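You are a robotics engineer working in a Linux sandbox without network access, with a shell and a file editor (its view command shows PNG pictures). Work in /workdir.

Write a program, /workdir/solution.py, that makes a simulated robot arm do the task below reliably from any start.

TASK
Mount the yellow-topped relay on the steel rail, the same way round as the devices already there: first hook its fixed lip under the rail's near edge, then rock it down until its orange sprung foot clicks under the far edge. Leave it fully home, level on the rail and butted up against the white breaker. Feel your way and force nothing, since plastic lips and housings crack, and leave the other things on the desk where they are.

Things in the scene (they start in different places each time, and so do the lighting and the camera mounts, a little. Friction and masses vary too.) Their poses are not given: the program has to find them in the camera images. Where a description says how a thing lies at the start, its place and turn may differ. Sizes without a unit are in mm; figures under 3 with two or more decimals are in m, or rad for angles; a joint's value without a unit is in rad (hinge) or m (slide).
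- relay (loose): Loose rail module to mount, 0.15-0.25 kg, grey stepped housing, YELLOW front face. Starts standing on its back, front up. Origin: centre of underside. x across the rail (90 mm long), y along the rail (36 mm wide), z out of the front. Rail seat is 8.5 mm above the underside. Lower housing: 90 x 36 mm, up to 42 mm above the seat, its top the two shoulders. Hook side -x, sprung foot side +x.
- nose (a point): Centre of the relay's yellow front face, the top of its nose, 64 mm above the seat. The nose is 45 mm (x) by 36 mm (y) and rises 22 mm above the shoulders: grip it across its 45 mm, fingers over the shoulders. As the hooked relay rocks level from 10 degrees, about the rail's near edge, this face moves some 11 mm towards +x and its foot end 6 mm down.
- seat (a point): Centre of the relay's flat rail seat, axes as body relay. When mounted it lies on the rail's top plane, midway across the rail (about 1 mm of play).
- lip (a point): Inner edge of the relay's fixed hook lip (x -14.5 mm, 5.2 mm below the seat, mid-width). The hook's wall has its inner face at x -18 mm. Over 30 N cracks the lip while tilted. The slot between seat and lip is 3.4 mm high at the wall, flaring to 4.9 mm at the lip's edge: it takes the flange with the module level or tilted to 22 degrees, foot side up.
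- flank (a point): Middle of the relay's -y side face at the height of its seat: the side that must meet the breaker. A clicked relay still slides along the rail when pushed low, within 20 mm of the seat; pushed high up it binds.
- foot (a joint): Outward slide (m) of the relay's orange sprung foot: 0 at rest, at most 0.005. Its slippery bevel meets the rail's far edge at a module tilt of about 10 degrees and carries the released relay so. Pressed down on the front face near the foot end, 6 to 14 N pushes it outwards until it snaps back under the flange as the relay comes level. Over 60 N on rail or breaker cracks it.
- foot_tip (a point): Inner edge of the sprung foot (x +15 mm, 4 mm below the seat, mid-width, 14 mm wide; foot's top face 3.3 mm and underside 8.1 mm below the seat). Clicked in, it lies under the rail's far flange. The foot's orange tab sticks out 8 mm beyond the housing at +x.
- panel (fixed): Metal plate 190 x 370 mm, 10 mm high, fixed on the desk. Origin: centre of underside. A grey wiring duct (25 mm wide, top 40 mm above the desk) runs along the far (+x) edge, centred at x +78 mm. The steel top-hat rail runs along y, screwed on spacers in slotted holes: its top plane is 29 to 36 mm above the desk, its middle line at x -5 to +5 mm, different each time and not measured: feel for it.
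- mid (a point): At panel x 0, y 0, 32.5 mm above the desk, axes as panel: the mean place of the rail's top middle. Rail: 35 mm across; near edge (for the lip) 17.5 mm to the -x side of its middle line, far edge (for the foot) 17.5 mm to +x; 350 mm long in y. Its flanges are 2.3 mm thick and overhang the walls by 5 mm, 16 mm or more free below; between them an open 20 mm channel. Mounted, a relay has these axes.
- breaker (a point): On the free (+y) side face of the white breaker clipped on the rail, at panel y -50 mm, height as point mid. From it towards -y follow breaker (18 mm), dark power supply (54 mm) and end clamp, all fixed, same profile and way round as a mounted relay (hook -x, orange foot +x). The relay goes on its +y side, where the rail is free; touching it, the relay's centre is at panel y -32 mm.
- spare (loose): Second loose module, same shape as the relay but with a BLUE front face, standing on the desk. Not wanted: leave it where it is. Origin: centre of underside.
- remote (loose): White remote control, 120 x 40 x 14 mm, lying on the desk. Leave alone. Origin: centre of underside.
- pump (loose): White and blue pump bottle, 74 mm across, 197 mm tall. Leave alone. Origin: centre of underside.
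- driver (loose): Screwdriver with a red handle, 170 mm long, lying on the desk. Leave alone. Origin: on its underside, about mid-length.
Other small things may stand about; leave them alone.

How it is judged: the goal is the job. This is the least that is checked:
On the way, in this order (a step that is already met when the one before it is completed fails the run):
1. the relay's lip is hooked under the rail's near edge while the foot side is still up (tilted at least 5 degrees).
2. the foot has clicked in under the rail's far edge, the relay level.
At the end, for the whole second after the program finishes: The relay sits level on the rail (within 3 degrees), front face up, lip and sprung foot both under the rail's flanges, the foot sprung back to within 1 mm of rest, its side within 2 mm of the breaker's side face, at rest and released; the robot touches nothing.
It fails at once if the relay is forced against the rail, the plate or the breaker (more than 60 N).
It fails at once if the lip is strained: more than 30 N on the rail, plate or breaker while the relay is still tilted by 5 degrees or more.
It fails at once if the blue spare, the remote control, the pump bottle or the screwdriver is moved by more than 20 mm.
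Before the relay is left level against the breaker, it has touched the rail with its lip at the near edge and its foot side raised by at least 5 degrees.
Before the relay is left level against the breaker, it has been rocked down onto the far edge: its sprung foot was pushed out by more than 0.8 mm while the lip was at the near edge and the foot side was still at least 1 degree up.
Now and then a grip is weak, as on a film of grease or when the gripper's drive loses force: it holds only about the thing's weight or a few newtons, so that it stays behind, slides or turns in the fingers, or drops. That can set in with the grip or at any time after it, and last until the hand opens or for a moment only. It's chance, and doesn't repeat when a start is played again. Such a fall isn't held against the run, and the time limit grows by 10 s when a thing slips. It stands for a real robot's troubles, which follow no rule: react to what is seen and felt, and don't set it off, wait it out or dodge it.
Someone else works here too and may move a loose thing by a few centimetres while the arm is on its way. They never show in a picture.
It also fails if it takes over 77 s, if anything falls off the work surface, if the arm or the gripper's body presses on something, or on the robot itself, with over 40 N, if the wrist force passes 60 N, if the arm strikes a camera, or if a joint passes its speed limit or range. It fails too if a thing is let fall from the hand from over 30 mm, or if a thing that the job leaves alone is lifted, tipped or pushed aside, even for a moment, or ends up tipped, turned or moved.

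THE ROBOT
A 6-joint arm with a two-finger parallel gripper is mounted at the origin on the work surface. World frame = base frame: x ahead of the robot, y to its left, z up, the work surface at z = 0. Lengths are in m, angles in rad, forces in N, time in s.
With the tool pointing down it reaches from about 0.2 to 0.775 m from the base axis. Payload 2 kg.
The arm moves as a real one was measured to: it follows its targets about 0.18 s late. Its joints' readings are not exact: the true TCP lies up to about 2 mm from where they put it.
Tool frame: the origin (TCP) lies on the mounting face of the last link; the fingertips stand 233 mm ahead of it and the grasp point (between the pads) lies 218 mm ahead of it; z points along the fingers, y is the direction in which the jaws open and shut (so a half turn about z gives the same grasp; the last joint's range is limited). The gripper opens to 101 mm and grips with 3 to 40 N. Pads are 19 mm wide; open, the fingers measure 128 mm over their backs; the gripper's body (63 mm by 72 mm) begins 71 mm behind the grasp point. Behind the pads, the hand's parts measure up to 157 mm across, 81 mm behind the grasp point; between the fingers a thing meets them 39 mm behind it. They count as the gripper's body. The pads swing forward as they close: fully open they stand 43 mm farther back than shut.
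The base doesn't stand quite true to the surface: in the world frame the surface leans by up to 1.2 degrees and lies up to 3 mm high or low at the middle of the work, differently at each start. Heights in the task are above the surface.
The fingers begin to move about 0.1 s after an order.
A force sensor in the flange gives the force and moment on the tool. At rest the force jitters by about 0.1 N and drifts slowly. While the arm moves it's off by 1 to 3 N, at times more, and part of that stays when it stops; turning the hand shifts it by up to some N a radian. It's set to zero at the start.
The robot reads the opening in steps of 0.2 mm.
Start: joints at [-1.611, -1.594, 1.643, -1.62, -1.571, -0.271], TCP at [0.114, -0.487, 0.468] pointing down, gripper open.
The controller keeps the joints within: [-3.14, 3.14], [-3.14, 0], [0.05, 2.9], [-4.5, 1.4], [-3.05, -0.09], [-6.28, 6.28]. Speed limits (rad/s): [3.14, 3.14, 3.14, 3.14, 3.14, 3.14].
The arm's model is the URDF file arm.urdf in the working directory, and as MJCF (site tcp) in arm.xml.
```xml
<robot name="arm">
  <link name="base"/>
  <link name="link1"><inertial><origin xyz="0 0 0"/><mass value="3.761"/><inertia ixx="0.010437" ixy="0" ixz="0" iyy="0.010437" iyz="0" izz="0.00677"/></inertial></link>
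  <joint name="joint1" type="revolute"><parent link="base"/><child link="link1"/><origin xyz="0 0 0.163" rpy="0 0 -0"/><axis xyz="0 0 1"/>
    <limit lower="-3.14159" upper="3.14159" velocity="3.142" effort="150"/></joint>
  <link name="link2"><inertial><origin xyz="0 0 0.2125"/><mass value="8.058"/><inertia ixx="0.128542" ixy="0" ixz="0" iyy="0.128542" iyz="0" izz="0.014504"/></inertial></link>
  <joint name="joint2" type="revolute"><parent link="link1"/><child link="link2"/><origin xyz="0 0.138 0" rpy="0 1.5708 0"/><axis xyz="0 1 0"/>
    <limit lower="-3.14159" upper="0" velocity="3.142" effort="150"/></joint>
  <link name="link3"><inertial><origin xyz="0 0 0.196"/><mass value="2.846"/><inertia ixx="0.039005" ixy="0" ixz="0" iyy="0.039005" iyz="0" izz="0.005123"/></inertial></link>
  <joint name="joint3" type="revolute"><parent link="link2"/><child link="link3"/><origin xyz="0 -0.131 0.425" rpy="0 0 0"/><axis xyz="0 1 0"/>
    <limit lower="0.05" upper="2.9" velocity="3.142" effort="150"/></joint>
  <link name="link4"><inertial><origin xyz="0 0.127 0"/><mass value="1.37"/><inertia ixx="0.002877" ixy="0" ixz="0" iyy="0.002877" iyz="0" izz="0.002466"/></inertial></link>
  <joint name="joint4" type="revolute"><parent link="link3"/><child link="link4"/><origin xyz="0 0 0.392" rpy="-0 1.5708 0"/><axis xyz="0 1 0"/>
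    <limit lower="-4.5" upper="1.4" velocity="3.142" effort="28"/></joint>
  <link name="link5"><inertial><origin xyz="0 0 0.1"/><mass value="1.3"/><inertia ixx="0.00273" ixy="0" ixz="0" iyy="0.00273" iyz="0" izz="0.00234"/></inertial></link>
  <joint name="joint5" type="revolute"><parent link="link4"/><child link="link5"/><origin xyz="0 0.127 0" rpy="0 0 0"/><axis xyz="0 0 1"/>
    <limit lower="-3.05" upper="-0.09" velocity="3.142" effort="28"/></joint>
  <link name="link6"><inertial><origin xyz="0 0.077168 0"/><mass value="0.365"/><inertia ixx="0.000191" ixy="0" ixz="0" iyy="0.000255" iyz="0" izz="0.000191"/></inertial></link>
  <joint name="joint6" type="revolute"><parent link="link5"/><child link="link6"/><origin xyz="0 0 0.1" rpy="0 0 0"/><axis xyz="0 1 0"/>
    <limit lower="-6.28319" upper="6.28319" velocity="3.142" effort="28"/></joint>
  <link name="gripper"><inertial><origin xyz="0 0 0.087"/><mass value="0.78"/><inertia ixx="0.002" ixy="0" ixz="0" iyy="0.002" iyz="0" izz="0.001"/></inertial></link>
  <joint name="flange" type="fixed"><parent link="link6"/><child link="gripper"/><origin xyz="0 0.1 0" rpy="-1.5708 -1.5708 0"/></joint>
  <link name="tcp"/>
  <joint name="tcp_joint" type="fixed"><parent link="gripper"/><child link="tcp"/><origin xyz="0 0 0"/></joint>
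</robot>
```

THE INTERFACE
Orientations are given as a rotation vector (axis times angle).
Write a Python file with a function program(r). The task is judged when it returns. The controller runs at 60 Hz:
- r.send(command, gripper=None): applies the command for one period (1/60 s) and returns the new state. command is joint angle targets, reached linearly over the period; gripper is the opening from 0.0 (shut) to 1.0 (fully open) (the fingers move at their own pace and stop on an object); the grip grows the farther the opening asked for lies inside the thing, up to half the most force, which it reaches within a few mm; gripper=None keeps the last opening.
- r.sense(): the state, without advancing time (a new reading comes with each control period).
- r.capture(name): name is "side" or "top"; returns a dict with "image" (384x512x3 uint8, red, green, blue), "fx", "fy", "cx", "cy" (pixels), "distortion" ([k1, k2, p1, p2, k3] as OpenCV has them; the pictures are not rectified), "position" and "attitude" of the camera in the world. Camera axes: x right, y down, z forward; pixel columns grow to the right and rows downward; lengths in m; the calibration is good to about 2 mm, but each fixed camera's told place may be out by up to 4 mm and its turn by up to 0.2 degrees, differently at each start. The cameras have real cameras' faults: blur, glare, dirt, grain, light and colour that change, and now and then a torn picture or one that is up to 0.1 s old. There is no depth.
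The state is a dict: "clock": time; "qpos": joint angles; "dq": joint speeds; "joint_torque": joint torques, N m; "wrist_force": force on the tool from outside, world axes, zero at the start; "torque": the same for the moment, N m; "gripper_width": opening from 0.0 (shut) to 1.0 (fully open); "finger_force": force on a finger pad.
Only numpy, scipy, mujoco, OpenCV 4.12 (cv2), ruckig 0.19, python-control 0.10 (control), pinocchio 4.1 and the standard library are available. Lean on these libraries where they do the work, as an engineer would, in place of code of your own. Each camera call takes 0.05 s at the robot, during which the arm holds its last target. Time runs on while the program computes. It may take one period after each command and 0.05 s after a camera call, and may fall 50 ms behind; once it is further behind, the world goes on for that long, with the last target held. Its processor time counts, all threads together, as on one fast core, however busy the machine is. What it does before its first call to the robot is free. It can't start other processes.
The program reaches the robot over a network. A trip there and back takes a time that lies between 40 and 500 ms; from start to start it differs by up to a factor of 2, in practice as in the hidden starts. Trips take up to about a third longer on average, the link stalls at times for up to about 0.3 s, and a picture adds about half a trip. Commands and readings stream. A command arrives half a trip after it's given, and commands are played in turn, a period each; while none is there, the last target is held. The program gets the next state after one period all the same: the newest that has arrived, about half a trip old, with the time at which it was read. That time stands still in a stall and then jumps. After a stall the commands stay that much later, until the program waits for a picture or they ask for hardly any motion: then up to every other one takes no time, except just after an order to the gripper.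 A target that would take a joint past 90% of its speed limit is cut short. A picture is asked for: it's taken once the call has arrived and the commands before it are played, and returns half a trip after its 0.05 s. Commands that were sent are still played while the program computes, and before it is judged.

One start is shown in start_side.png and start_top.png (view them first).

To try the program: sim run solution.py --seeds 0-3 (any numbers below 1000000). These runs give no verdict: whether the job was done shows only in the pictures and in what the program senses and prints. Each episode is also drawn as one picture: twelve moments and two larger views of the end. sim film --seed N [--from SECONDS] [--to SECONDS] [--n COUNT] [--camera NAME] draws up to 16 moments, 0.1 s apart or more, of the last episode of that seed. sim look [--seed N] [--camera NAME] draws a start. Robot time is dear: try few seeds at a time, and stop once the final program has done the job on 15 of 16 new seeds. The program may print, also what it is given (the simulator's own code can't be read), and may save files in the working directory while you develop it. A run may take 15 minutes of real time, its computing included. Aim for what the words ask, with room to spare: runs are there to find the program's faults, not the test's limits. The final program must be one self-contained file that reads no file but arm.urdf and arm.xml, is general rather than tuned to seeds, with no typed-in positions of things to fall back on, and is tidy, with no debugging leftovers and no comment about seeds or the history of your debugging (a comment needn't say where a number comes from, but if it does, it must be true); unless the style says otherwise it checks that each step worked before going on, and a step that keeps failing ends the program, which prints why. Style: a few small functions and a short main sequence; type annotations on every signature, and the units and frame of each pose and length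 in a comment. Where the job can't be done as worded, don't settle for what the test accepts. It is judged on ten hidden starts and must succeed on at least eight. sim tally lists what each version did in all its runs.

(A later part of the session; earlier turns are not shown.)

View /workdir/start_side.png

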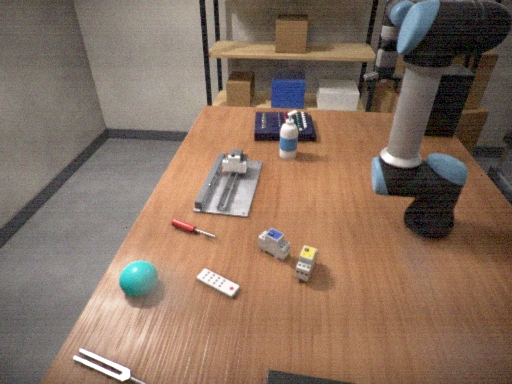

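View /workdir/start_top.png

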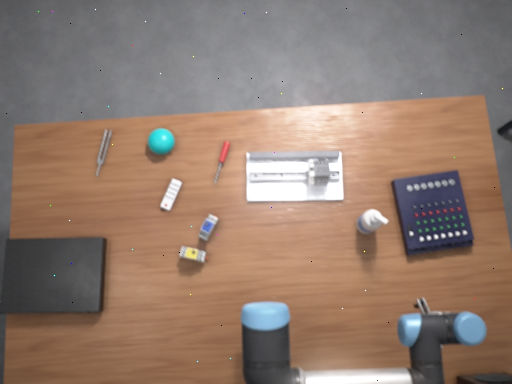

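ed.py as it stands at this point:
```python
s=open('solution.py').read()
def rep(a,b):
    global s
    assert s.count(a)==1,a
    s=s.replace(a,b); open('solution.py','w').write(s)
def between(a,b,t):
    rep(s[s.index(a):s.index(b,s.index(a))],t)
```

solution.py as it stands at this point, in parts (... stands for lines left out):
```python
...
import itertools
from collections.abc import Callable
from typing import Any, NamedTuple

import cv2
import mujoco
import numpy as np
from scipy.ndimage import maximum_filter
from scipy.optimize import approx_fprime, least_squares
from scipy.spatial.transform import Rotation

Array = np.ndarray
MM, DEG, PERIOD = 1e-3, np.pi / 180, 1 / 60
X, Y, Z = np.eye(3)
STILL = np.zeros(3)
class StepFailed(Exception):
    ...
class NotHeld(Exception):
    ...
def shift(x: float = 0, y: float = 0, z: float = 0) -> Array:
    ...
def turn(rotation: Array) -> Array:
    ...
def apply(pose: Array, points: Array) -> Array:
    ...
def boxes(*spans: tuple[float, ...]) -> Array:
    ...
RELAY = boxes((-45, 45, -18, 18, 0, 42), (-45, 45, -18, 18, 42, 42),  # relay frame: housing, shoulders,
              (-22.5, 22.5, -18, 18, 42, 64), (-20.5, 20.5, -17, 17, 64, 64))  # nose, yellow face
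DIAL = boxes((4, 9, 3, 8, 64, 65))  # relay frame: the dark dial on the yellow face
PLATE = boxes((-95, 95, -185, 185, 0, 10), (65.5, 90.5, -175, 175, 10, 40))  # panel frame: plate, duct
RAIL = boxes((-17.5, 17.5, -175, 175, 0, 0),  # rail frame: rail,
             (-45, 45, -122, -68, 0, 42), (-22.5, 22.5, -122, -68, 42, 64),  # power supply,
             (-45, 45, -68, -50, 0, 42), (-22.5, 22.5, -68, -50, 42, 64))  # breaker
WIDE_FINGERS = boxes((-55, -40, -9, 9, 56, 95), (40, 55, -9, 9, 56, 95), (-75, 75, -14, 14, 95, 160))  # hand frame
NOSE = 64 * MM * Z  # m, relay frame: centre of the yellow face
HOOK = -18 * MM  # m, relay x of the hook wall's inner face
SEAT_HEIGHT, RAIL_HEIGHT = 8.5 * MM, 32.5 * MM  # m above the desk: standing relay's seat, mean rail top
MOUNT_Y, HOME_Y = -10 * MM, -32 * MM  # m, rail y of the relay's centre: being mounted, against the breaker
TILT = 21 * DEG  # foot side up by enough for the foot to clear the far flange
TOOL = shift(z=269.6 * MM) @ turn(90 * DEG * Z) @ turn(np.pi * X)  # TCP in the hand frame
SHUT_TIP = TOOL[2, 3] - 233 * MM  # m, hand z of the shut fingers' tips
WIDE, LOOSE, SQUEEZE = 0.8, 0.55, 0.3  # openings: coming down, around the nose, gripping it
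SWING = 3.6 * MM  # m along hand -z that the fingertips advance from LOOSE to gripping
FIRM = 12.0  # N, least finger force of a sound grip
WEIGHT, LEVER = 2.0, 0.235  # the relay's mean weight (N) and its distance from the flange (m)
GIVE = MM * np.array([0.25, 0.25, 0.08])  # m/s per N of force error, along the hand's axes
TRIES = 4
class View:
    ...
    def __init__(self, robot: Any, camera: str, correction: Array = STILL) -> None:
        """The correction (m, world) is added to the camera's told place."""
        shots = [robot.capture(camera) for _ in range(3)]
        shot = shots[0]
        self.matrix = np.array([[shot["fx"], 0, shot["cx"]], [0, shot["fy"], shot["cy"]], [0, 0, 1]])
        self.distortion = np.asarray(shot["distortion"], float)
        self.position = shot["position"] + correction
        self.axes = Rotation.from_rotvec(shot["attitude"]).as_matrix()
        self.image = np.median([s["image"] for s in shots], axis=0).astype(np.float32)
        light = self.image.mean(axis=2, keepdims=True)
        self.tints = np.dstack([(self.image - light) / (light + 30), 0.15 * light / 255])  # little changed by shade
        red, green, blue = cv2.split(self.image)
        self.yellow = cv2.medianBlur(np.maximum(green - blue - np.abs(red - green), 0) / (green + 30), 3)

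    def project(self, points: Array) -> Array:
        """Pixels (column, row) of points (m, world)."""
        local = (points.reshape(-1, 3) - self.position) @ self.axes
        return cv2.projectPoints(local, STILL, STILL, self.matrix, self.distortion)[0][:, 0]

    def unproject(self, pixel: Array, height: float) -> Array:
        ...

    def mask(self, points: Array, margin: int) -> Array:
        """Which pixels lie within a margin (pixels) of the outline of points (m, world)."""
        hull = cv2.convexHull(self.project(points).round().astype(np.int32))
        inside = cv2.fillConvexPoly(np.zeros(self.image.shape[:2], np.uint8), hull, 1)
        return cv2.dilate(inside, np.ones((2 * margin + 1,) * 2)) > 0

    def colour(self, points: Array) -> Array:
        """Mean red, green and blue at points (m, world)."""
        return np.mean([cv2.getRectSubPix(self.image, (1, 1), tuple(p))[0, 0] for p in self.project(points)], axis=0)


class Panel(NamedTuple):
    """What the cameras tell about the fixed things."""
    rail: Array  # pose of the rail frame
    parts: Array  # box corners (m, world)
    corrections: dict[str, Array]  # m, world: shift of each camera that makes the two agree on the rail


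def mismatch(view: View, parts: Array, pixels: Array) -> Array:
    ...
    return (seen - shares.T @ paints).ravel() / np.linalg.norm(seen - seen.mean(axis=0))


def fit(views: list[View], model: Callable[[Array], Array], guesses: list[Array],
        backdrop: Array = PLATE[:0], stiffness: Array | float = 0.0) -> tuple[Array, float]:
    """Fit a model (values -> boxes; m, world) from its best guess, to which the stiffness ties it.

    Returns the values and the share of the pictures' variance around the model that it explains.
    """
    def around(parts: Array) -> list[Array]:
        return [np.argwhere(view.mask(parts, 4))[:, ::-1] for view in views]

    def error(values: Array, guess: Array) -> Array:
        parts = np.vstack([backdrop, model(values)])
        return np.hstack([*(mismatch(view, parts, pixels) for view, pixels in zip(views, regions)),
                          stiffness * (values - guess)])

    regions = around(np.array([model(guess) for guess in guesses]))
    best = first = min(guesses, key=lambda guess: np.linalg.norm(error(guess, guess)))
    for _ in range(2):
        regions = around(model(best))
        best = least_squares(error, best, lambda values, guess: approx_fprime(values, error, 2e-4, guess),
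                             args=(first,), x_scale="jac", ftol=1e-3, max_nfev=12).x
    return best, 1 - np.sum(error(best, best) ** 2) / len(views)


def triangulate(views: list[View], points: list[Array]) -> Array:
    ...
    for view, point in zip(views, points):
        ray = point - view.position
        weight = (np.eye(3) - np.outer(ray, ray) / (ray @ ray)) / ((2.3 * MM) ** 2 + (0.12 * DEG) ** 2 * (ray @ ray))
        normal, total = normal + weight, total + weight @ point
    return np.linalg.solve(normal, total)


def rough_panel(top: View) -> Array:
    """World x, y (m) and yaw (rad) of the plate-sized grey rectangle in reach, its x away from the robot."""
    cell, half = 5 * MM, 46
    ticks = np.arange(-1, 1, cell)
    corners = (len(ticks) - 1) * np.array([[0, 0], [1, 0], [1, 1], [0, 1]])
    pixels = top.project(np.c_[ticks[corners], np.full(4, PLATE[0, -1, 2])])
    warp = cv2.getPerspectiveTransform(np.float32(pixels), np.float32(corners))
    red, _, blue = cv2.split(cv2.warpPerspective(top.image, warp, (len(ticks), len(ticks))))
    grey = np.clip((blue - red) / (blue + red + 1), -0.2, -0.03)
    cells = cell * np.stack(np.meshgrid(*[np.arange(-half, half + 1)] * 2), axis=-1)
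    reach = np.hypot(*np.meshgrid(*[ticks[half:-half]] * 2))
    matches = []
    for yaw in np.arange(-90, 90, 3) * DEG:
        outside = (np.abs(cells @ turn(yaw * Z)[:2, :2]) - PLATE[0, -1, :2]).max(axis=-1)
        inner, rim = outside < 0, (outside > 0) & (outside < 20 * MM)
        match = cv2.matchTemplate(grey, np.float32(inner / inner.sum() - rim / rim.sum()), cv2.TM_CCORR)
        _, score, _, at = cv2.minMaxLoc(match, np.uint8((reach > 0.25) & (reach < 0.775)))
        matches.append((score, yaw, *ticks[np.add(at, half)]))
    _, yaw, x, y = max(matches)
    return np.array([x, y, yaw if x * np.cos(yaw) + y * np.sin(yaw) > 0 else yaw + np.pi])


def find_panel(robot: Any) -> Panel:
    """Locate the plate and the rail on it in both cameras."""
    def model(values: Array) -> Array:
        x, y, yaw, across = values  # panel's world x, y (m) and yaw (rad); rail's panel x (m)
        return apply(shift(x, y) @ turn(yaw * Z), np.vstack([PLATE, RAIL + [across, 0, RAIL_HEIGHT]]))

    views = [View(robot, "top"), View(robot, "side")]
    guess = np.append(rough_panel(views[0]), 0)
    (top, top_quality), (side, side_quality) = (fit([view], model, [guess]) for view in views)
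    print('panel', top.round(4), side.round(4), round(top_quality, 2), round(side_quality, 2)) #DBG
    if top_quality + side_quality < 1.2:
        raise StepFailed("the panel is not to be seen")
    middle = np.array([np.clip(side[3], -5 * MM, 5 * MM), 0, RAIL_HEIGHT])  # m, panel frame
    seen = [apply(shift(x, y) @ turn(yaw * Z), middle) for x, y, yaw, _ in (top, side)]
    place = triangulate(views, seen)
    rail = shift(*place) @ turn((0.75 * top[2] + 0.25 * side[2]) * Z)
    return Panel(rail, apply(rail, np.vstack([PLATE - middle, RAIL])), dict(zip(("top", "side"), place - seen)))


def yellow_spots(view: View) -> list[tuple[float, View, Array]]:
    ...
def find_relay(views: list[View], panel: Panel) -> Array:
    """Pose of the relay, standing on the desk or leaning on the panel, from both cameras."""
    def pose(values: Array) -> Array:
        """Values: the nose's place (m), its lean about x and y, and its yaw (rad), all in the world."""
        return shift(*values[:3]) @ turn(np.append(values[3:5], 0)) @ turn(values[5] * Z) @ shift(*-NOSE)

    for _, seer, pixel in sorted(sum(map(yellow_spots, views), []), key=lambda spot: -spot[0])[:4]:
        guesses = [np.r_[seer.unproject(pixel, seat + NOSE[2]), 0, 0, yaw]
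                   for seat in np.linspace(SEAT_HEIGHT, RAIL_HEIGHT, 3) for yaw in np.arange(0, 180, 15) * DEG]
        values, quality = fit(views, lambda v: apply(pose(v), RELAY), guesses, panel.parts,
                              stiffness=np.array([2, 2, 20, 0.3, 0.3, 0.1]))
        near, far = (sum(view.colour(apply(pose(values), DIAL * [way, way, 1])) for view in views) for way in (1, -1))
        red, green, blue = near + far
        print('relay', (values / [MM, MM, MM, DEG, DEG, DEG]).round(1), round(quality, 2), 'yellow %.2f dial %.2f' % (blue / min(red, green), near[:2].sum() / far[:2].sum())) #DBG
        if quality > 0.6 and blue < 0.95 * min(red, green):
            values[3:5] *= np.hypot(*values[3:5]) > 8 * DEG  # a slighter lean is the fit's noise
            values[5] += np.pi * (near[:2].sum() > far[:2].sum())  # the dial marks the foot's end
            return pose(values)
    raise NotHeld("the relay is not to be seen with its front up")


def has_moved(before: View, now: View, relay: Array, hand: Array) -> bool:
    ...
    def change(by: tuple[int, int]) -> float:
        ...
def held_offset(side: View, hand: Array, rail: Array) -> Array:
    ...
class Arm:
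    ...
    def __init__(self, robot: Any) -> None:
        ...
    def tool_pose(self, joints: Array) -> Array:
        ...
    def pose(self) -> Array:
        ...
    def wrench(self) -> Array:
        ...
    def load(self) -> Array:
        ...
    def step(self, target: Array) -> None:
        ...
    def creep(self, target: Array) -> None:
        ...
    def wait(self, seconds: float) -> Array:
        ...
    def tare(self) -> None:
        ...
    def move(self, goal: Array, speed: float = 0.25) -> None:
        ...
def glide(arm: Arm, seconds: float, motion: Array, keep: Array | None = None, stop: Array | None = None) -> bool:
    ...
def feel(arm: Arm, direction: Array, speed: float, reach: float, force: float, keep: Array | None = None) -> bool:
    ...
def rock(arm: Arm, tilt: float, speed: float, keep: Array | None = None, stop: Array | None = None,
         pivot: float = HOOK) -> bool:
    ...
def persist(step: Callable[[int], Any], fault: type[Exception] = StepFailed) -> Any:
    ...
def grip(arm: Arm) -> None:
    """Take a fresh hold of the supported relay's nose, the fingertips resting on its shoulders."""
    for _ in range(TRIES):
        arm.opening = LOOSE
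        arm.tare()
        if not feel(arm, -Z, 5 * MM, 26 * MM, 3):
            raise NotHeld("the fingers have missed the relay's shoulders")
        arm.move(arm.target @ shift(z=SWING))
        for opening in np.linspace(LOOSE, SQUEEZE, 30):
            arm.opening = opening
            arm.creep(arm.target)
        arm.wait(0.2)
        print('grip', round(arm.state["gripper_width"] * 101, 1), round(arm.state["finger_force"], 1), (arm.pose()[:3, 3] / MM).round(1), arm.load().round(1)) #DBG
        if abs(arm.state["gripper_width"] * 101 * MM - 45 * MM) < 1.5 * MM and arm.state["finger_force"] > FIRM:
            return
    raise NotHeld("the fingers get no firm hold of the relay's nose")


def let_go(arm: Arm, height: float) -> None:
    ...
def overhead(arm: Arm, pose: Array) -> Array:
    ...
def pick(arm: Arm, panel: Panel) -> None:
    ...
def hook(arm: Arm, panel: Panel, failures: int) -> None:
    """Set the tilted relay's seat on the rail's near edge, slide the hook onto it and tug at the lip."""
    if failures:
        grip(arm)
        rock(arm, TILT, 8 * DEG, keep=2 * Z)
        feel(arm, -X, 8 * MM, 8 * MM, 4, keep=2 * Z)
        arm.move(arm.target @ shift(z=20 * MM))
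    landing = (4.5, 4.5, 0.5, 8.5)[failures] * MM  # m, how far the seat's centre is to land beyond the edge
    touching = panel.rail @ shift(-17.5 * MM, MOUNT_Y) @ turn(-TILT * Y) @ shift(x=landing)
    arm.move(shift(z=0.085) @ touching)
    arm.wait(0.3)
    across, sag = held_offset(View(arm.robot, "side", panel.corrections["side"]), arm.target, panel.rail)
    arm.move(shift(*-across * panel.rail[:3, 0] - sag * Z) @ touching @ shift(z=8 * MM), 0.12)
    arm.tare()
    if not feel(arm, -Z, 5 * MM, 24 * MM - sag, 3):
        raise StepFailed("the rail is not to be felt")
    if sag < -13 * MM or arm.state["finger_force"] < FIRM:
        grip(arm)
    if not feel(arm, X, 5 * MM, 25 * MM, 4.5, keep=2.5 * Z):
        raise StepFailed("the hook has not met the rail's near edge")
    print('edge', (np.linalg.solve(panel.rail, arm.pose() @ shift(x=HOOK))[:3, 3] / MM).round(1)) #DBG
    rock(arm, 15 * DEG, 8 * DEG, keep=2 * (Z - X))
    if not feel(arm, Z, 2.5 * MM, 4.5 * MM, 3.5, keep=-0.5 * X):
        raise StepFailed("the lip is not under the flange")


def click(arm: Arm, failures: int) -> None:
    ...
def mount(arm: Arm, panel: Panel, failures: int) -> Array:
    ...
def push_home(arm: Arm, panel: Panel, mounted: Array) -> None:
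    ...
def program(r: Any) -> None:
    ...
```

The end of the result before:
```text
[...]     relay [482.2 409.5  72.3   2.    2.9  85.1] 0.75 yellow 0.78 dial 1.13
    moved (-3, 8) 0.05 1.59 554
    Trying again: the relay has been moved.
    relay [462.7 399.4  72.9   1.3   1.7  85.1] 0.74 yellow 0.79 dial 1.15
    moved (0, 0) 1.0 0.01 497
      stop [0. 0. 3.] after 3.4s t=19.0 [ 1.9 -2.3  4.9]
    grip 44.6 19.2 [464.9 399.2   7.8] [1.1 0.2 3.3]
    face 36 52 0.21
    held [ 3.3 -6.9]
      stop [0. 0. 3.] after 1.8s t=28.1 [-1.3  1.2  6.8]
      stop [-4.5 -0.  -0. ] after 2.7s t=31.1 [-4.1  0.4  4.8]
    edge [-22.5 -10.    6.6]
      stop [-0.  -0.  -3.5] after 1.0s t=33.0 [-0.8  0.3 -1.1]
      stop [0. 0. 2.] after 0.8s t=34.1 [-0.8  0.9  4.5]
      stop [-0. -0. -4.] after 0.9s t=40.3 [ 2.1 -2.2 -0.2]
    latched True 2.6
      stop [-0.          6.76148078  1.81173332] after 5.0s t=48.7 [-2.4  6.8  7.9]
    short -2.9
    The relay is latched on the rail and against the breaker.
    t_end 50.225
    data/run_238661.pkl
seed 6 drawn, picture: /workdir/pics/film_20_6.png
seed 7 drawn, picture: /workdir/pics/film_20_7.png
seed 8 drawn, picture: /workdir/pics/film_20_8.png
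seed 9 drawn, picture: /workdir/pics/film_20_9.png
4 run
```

```bash
cd /workdir; cat > off4.py <<'E'
import pickle,sys,io,contextlib
from solution import *
np.set_printoptions(suppress=True)
class R:
    def __init__(s,p): s.p=list(p)
    def capture(s,n): return s.p.pop(0)[2]
def draw(v,parts,h):
    c=v.project(parts).mean(0).round().astype(int); o=c-h
    im=cv2.resize(v.image[o[1]:o[1]+2*h,o[0]:o[0]+2*h],(380,380),interpolation=cv2.INTER_CUBIC).clip(0,255).astype(np.uint8);k=190/h
    for p in parts: cv2.polylines(im,[cv2.convexHull(((v.project(p)-o+.5)*k-.5).round().astype(np.int32))],True,(0,0,255))
    return im
rows=[]
for fn in sys.argv[1:]:
    L,pics=pickle.load(open(fn,'rb')); r=R(pics); print(fn); P=find_panel(r)
    if 'old' in fn: r=R(pics)
    vs=[View(r,*c) for c in P.corrections.items()]; rel=find_relay(vs,P)
    print('   touched nose z',round([l for l in L if l['finger_force']>17][0]['pose'][2,3]*1e3+64,1))
    rows.append(np.hstack([draw(v,apply(rel,RELAY),30) for v in vs]+[draw(v,P.parts,70) for v in vs]))
cv2.imwrite('pics/fit.png',np.vstack(rows[-4:])[...,::-1])
E
python off4.py data/r[789].pkl
```

View /workdir/pics/fit.png

```text
data/r7.pkl
panel [ 0.546  -0.1627 -0.2146 -0.0083] [ 0.5484 -0.1671 -0.2192 -0.0002] 0.96 0.88
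relay [482.6 267.1  54.8   3.9   1.6  91.1] 0.67 yellow 0.74 dial 1.10
   touched nose z 67.9
data/r8.pkl
panel [ 0.514  -0.0716  0.122   0.006 ] [ 0.5105 -0.0722  0.1302  0.0047] 0.95 0.71
relay [367.  295.5  78.2  -1.1   1.4  47.7] 0.87 yellow 0.60 dial 1.42
   touched nose z 74.0
data/r9.pkl
panel [ 0.4885 -0.2035  0.1189  0.0067] [ 0.4878 -0.2012  0.1253  0.0038] 0.89 0.85
relay [482.2 409.5  72.3   2.    2.9  85.1] 0.75 yellow 0.78 dial 1.13
   touched nose z 71.7
```

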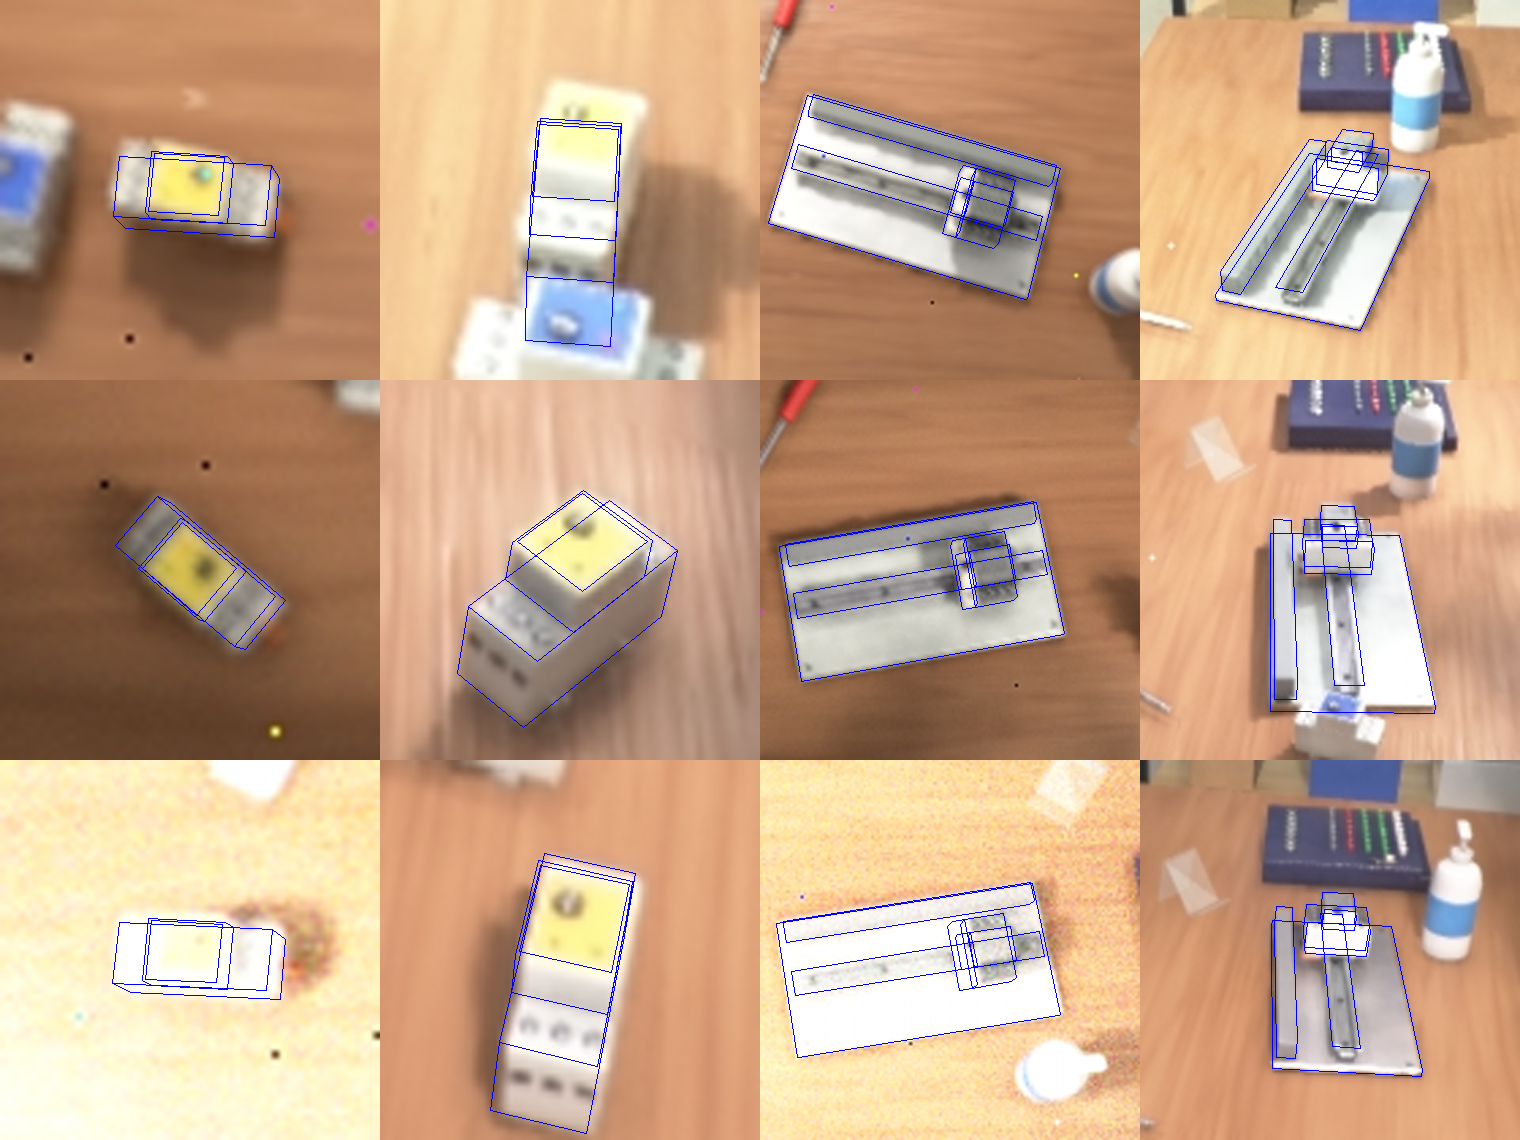

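```bash
cd /workdir; python - <<'E'
import pickle,numpy as np
for s,t in((2,4.7),(3,3.6),(8,4.5),(9,4.7)):
    L,p=pickle.load(open(f'data/r{s}.pkl','rb')); l=min(L,key=lambda l:abs(l['clock']-t)); a=L[p[12][0]-1]
    print(s,(l['pose']-a['target'])[:3,3].round(3),a['clock'])
L,p=pickle.load(open('old/r2.pkl','rb')); print(min(L,key=lambda l:abs(l['clock']-4))['pose'][:3,3])
L,p=pickle.load(open('data/r7.pkl','rb'))
for l in [l for l in L if 5.6<l['clock']<10.4][::7]: print(l['clock'],l['wrist_force'].round(0),round(l['gripper_width'],2),round(l['finger_force']),l['tag'])
E
```

```text
2 [0.001 0.    0.132] 5.375
3 [ 0.03  -0.154  0.169] 5.2167
8 [0.001 0.    0.117] 4.9417
9 [0.001 0.    0.111] 5.2917
[0.4953896  0.29954003 0.16820971]
5.95 [-4.  2.  0.] 0.8 0 pick/move
6.0667 [-4.  2.  1.] 0.8 0 pick/move
6.1833 [-4.  2.  0.] 0.8 0 pick/move
6.2917 [-5.  2.  1.] 0.8 0 pick/move
6.4167 [-4.  1.  1.] 0.8 0 pick/grip/tare/wait
6.5333 [-4.  2.  1.] 0.8 0 pick/grip/tare/wait
6.6417 [-11.   7.  36.] 0.7 17 pick/grip/tare/wait
6.7667 [-12.   8.  34.] 0.68 17 pick/grip/tare/wait
6.8833 [-12.   7.  35.] 0.68 17 pick/grip/feel
7.0 [-13.   7.  35.] 0.68 17 pick/grip/feel
7.1167 [-14.   6.  40.] 0.68 20 pick/grip/feel/wait
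7.2333 [-14.   6.  33.] 0.68 17 pick/grip/feel/wait
7.35 [-10.   9.  35.] 0.64 17 pick/grip/move
7.4667 [-9.  7. 28.] 0.63 16 pick/grip/move
7.5833 [-6.  7. 20.] 0.63 14 pick/grip/move
7.7 [-4. -8. 38.] 0.56 24 pick/grip
7.8167 [-1. -4. 23.] 0.56 15 pick/grip
7.9333 [-4. -9. 36.] 0.53 24 pick/grip
8.0417 [ -4. -10.  39.] 0.5 26 pick/grip
8.1667 [ -4. -10.  39.] 0.5 26 pick/grip
8.2833 [ -4. -10.  39.] 0.5 26 pick/grip/wait
8.4 [ -3. -10.  39.] 0.5 26 pick/grip/tare/wait
8.5083 [ -4. -10.  39.] 0.5 26 pick/grip/tare/wait
8.6333 [-3. -0. 21.] 0.55 10 pick/grip/tare/wait
8.75 [-4. -1. 21.] 0.55 11 pick/grip/tare/wait
8.8667 [-4. -1. 21.] 0.55 11 pick/grip/tare/wait
8.9833 [-4. -1. 21.] 0.55 11 pick/grip/feel
9.1 [-5. -1. 23.] 0.55 12 pick/grip/feel
9.2167 [-6. -1. 29.] 0.55 15 pick/grip/feel/wait
9.3333 [-5.  1. 11.] 0.55 6 pick/grip/feel/wait
9.45 [-5.  1.  6.] 0.55 3 pick/grip/move
9.5583 [-4.  1.  4.] 0.55 2 pick/grip/move
9.6833 [-4.  1.  0.] 0.55 0 pick/grip/move
9.8 [-4.  1. -0.] 0.55 0 pick/grip
9.9167 [-4.  1.  0.] 0.55 0 pick/grip
10.0333 [-4.  1. -0.] 0.49 0 pick/grip
10.15 [-5.  1.  2.] 0.45 18 pick/grip
10.2667 [-5.  1.  2.] 0.45 18 pick/grip/wait
10.375 [-5.  1.  2.] 0.45 18 pick/grip/wait
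```

```bash
cd /workdir; python - <<'E'
from ed import *
between('        light = self.image.mean','    def project','''        red, green, blue = cv2.split(self.image)
        self.yellow = cv2.medianBlur(np.maximum(green - blue - np.abs(red - green), 0) / (green + 30), 3)
        warm = np.minimum.accumulate(self.image, axis=2)  # blue and green things count as grey
        light = warm.mean(axis=2, keepdims=True)
        self.tints = np.dstack([(warm - light) / (light + 30), 0.15 * light / 255])  # little changed by shade

''')
between('def rough_panel','    cells = ','''def greyness(view: View, ticks: Array) -> Array:
    """Map of how grey things look at the plate's height, on a grid of these world x and y (m)."""
    pixels = np.float32([[0.7, 0.9], [1.3, 0.9], [1.3, 1.3], [0.7, 1.3]] * view.matrix[:2, 2])
    cells = [(view.unproject(pixel, PLATE[0, -1, 2])[:2] - ticks[0]) / (ticks[1] - ticks[0]) for pixel in pixels]
    grey = np.clip(view.tints[..., 2] - view.tints[..., 0] + 0.35, 0, 0.3)
    return cv2.warpPerspective(grey, cv2.getPerspectiveTransform(pixels, np.float32(cells)), (len(ticks),) * 2)


def rough_panel(views: list[View]) -> Array:
    """World x, y (m) and yaw (rad) of the plate-sized grey rectangle in reach, its x away from the robot."""
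    cell, half = 5 * MM, 46
    ticks = np.arange(-1, 1, cell)
    grey = sum(greyness(view, ticks) for view in views)
''')
rep('rough_panel(views[0])','rough_panel(views)')
rep('turn((0.75 * top[2] + 0.25 * side[2]) * Z)','turn(heading * Z)')
rep('    rail = shift(*place)','    heading = np.average([top[2], side[2]], weights=[1.5 / (1 - top_quality), 1 / (1 - side_quality)])\n    rail = shift(*place)')
rep("    return best, 1 - np.sum(error(best, best) ** 2) / len(views)","    return best, 1 - min(rest @ rest for rest in unexplained(best))")
between('    def error(values','    regions = around(np','''    def unexplained(values: Array) -> list[Array]:
        return [mismatch(view, np.vstack([backdrop, model(values)]), pixels) for view, pixels in zip(views, regions)]

    def error(values: Array, guess: Array) -> Array:
        return np.hstack([*unexplained(values), stiffness * (values - guess)])

''')
rep("the share of the pictures' variance around the model that it explains.","the share of the variance around the model that it explains in the best view.")
between('        red, green, blue = near + far','    raise NotHeld("the relay is not to be seen','''        face, shoulder = (max(view.sample(view.yellow, apply(pose(values), spot)) for view in views)
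                          for spot in (DIAL * [-1, -1, 1], SHOULDERS))
        lean = np.hypot(*values[3:5])
        print('relay', (values / [MM, MM, MM, DEG, DEG, DEG]).round(1).tolist(), round(quality, 2), 'yellow %.2f %.2f dial %.2f' % (face, shoulder, near / far)) #DBG
        if quality > 0.65 and face > shoulder + 0.03 and lean < 35 * DEG:
            values[2] = max(values[2], SEAT_HEIGHT + NOSE[2])
            values[3:5] *= lean > 8 * DEG  # a slighter lean is the fit's noise
            values[5] += np.pi * (near > far)  # the dark dial marks the foot's end
            return pose(values)
''')
rep('''        near, far = (sum(view.colour(apply(pose(values), DIAL * [way, way, 1])) for view in views) for way in (1, -1))
''','''        near, far = (sum(view.sample(view.image[..., 1], apply(pose(values), spot)) for view in views)
                     for spot in (DIAL, DIAL * [-1, -1, 1]))
''')
between('    def colour','class Panel','''    def sample(self, channel: Array, points: Array) -> float:
        """Mean of one channel of the picture at points (m, world)."""
        return float(map_coordinates(channel, self.project(points).T[::-1], order=1).mean())


''')
rep('import maximum_filter','import map_coordinates, maximum_filter')
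rep('HOOK = ','SHOULDERS = MM * np.array([[-38, 0, 42], [38, 0, 42]])  # m, relay frame: a point on each\nHOOK = ')
rep('''        arm.tare()
        if not feel(arm, -Z, 5 * MM, 26 * MM, 3):
''','''        arm.tare()
        if arm.state["finger_force"] > 5 or not feel(arm, -Z, 5 * MM, 30 * MM, 3):
''')
rep('''        if abs(arm.state["gripper_width"] * 101 * MM - 45 * MM) < 1.5 * MM and arm.state["finger_force"] > FIRM:
''','''        if abs(arm.state["gripper_width"] - NOSE_OPENING) > 0.02:
            break
        if arm.state["finger_force"] > FIRM:
''')
rep('SWING = ','NOSE_OPENING = 45 / 101  # the opening with both pads flat on the nose\nSWING = ')
rep('z=11 * MM','z=13 * MM')
E
python off4.py old/r[0145].pkl data/r[236789].pkl
```

View /workdir/pics/fit.png

```text
old/r0.pkl
panel [ 0.5718 -0.0226 -0.215   0.0086] [ 0.5663 -0.0267 -0.2201  0.0052] 0.91 0.84
relay [548.6, 236.6, 73.8, 2.0, 2.1, 137.8] 0.9 yellow 0.26 0.03 dial 1.31
   touched nose z 78.8
old/r1.pkl
panel [ 0.5645 -0.0641  0.198   0.0038] [ 0.5683 -0.0771  0.1968 -0.0012] 0.96 0.95
relay [431.9, 255.8, 73.5, 1.2, 3.2, 99.4] 0.92 yellow 0.41 0.18 dial 0.75
   touched nose z 75.7
old/r4.pkl
panel [ 0.5168 -0.1102 -0.1894  0.0053] [ 0.5218 -0.1157 -0.1786  0.0017] 0.96 0.89
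relay [543.4, 159.8, 67.4, -0.6, 2.0, 161.5] 0.93 yellow 0.36 0.03 dial 0.65
   touched nose z 76.7
old/r5.pkl
panel [ 0.5378 -0.158  -0.1    -0.0023] [ 0.5407 -0.162  -0.0949 -0.0039] 0.95 0.91
relay [400.2, 171.1, 74.2, 3.8, 0.9, 139.9] 0.91 yellow 0.20 0.00 dial 0.93
   touched nose z 75.6
data/r2.pkl
panel [ 0.5247 -0.1097 -0.1816  0.0009] [ 0.5248 -0.1073 -0.1801  0.0023] 0.95 0.95
relay [493.0, 298.5, 73.6, 2.0, -2.6, 76.1] 0.91 yellow 0.38 0.12 dial 0.66
   touched nose z 76.8
data/r3.pkl
panel [ 0.4773 -0.0656  0.0378 -0.0062] [ 0.478  -0.0648  0.0349 -0.0049] 0.96 0.93
relay [570.9, 264.1, 70.3, 2.6, -1.6, 33.0] 0.91 yellow 0.37 0.02 dial 0.74
   touched nose z 72.3
data/r6.pkl
panel [ 0.5507 -0.1059 -0.0516  0.0101] [ 0.552  -0.1128 -0.0567  0.0054] 0.94 0.97
relay [389.8, 322.5, 70.4, -0.2, 1.8, 137.0] 0.89 yellow 0.40 0.00 dial 0.64
   touched nose z 80.3
data/r7.pkl
panel [ 0.546  -0.1627 -0.2146 -0.0077] [ 0.5483 -0.1669 -0.2193 -0.0003] 0.96 0.88
relay [480.2, 263.1, 69.6, 4.1, -2.2, 85.4] 0.9 yellow 0.26 0.13 dial 1.19
   touched nose z 67.9
data/r8.pkl
panel [ 0.514  -0.0716  0.122   0.0061] [ 0.5112 -0.0777  0.1302  0.0044] 0.95 0.81
relay [366.7, 295.0, 73.4, -1.5, 1.1, 47.8] 0.95 yellow 0.31 0.05 dial 1.45
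   touched nose z 74.0
data/r9.pkl
panel [ 0.4885 -0.2035  0.1189  0.0071] [ 0.4879 -0.2012  0.1254  0.0037] 0.89 0.89
relay [482.2, 409.5, 72.3, 2.0, 2.9, 85.1] 0.94 yellow 0.13 0.06 dial 1.15
   touched nose z 71.7
```

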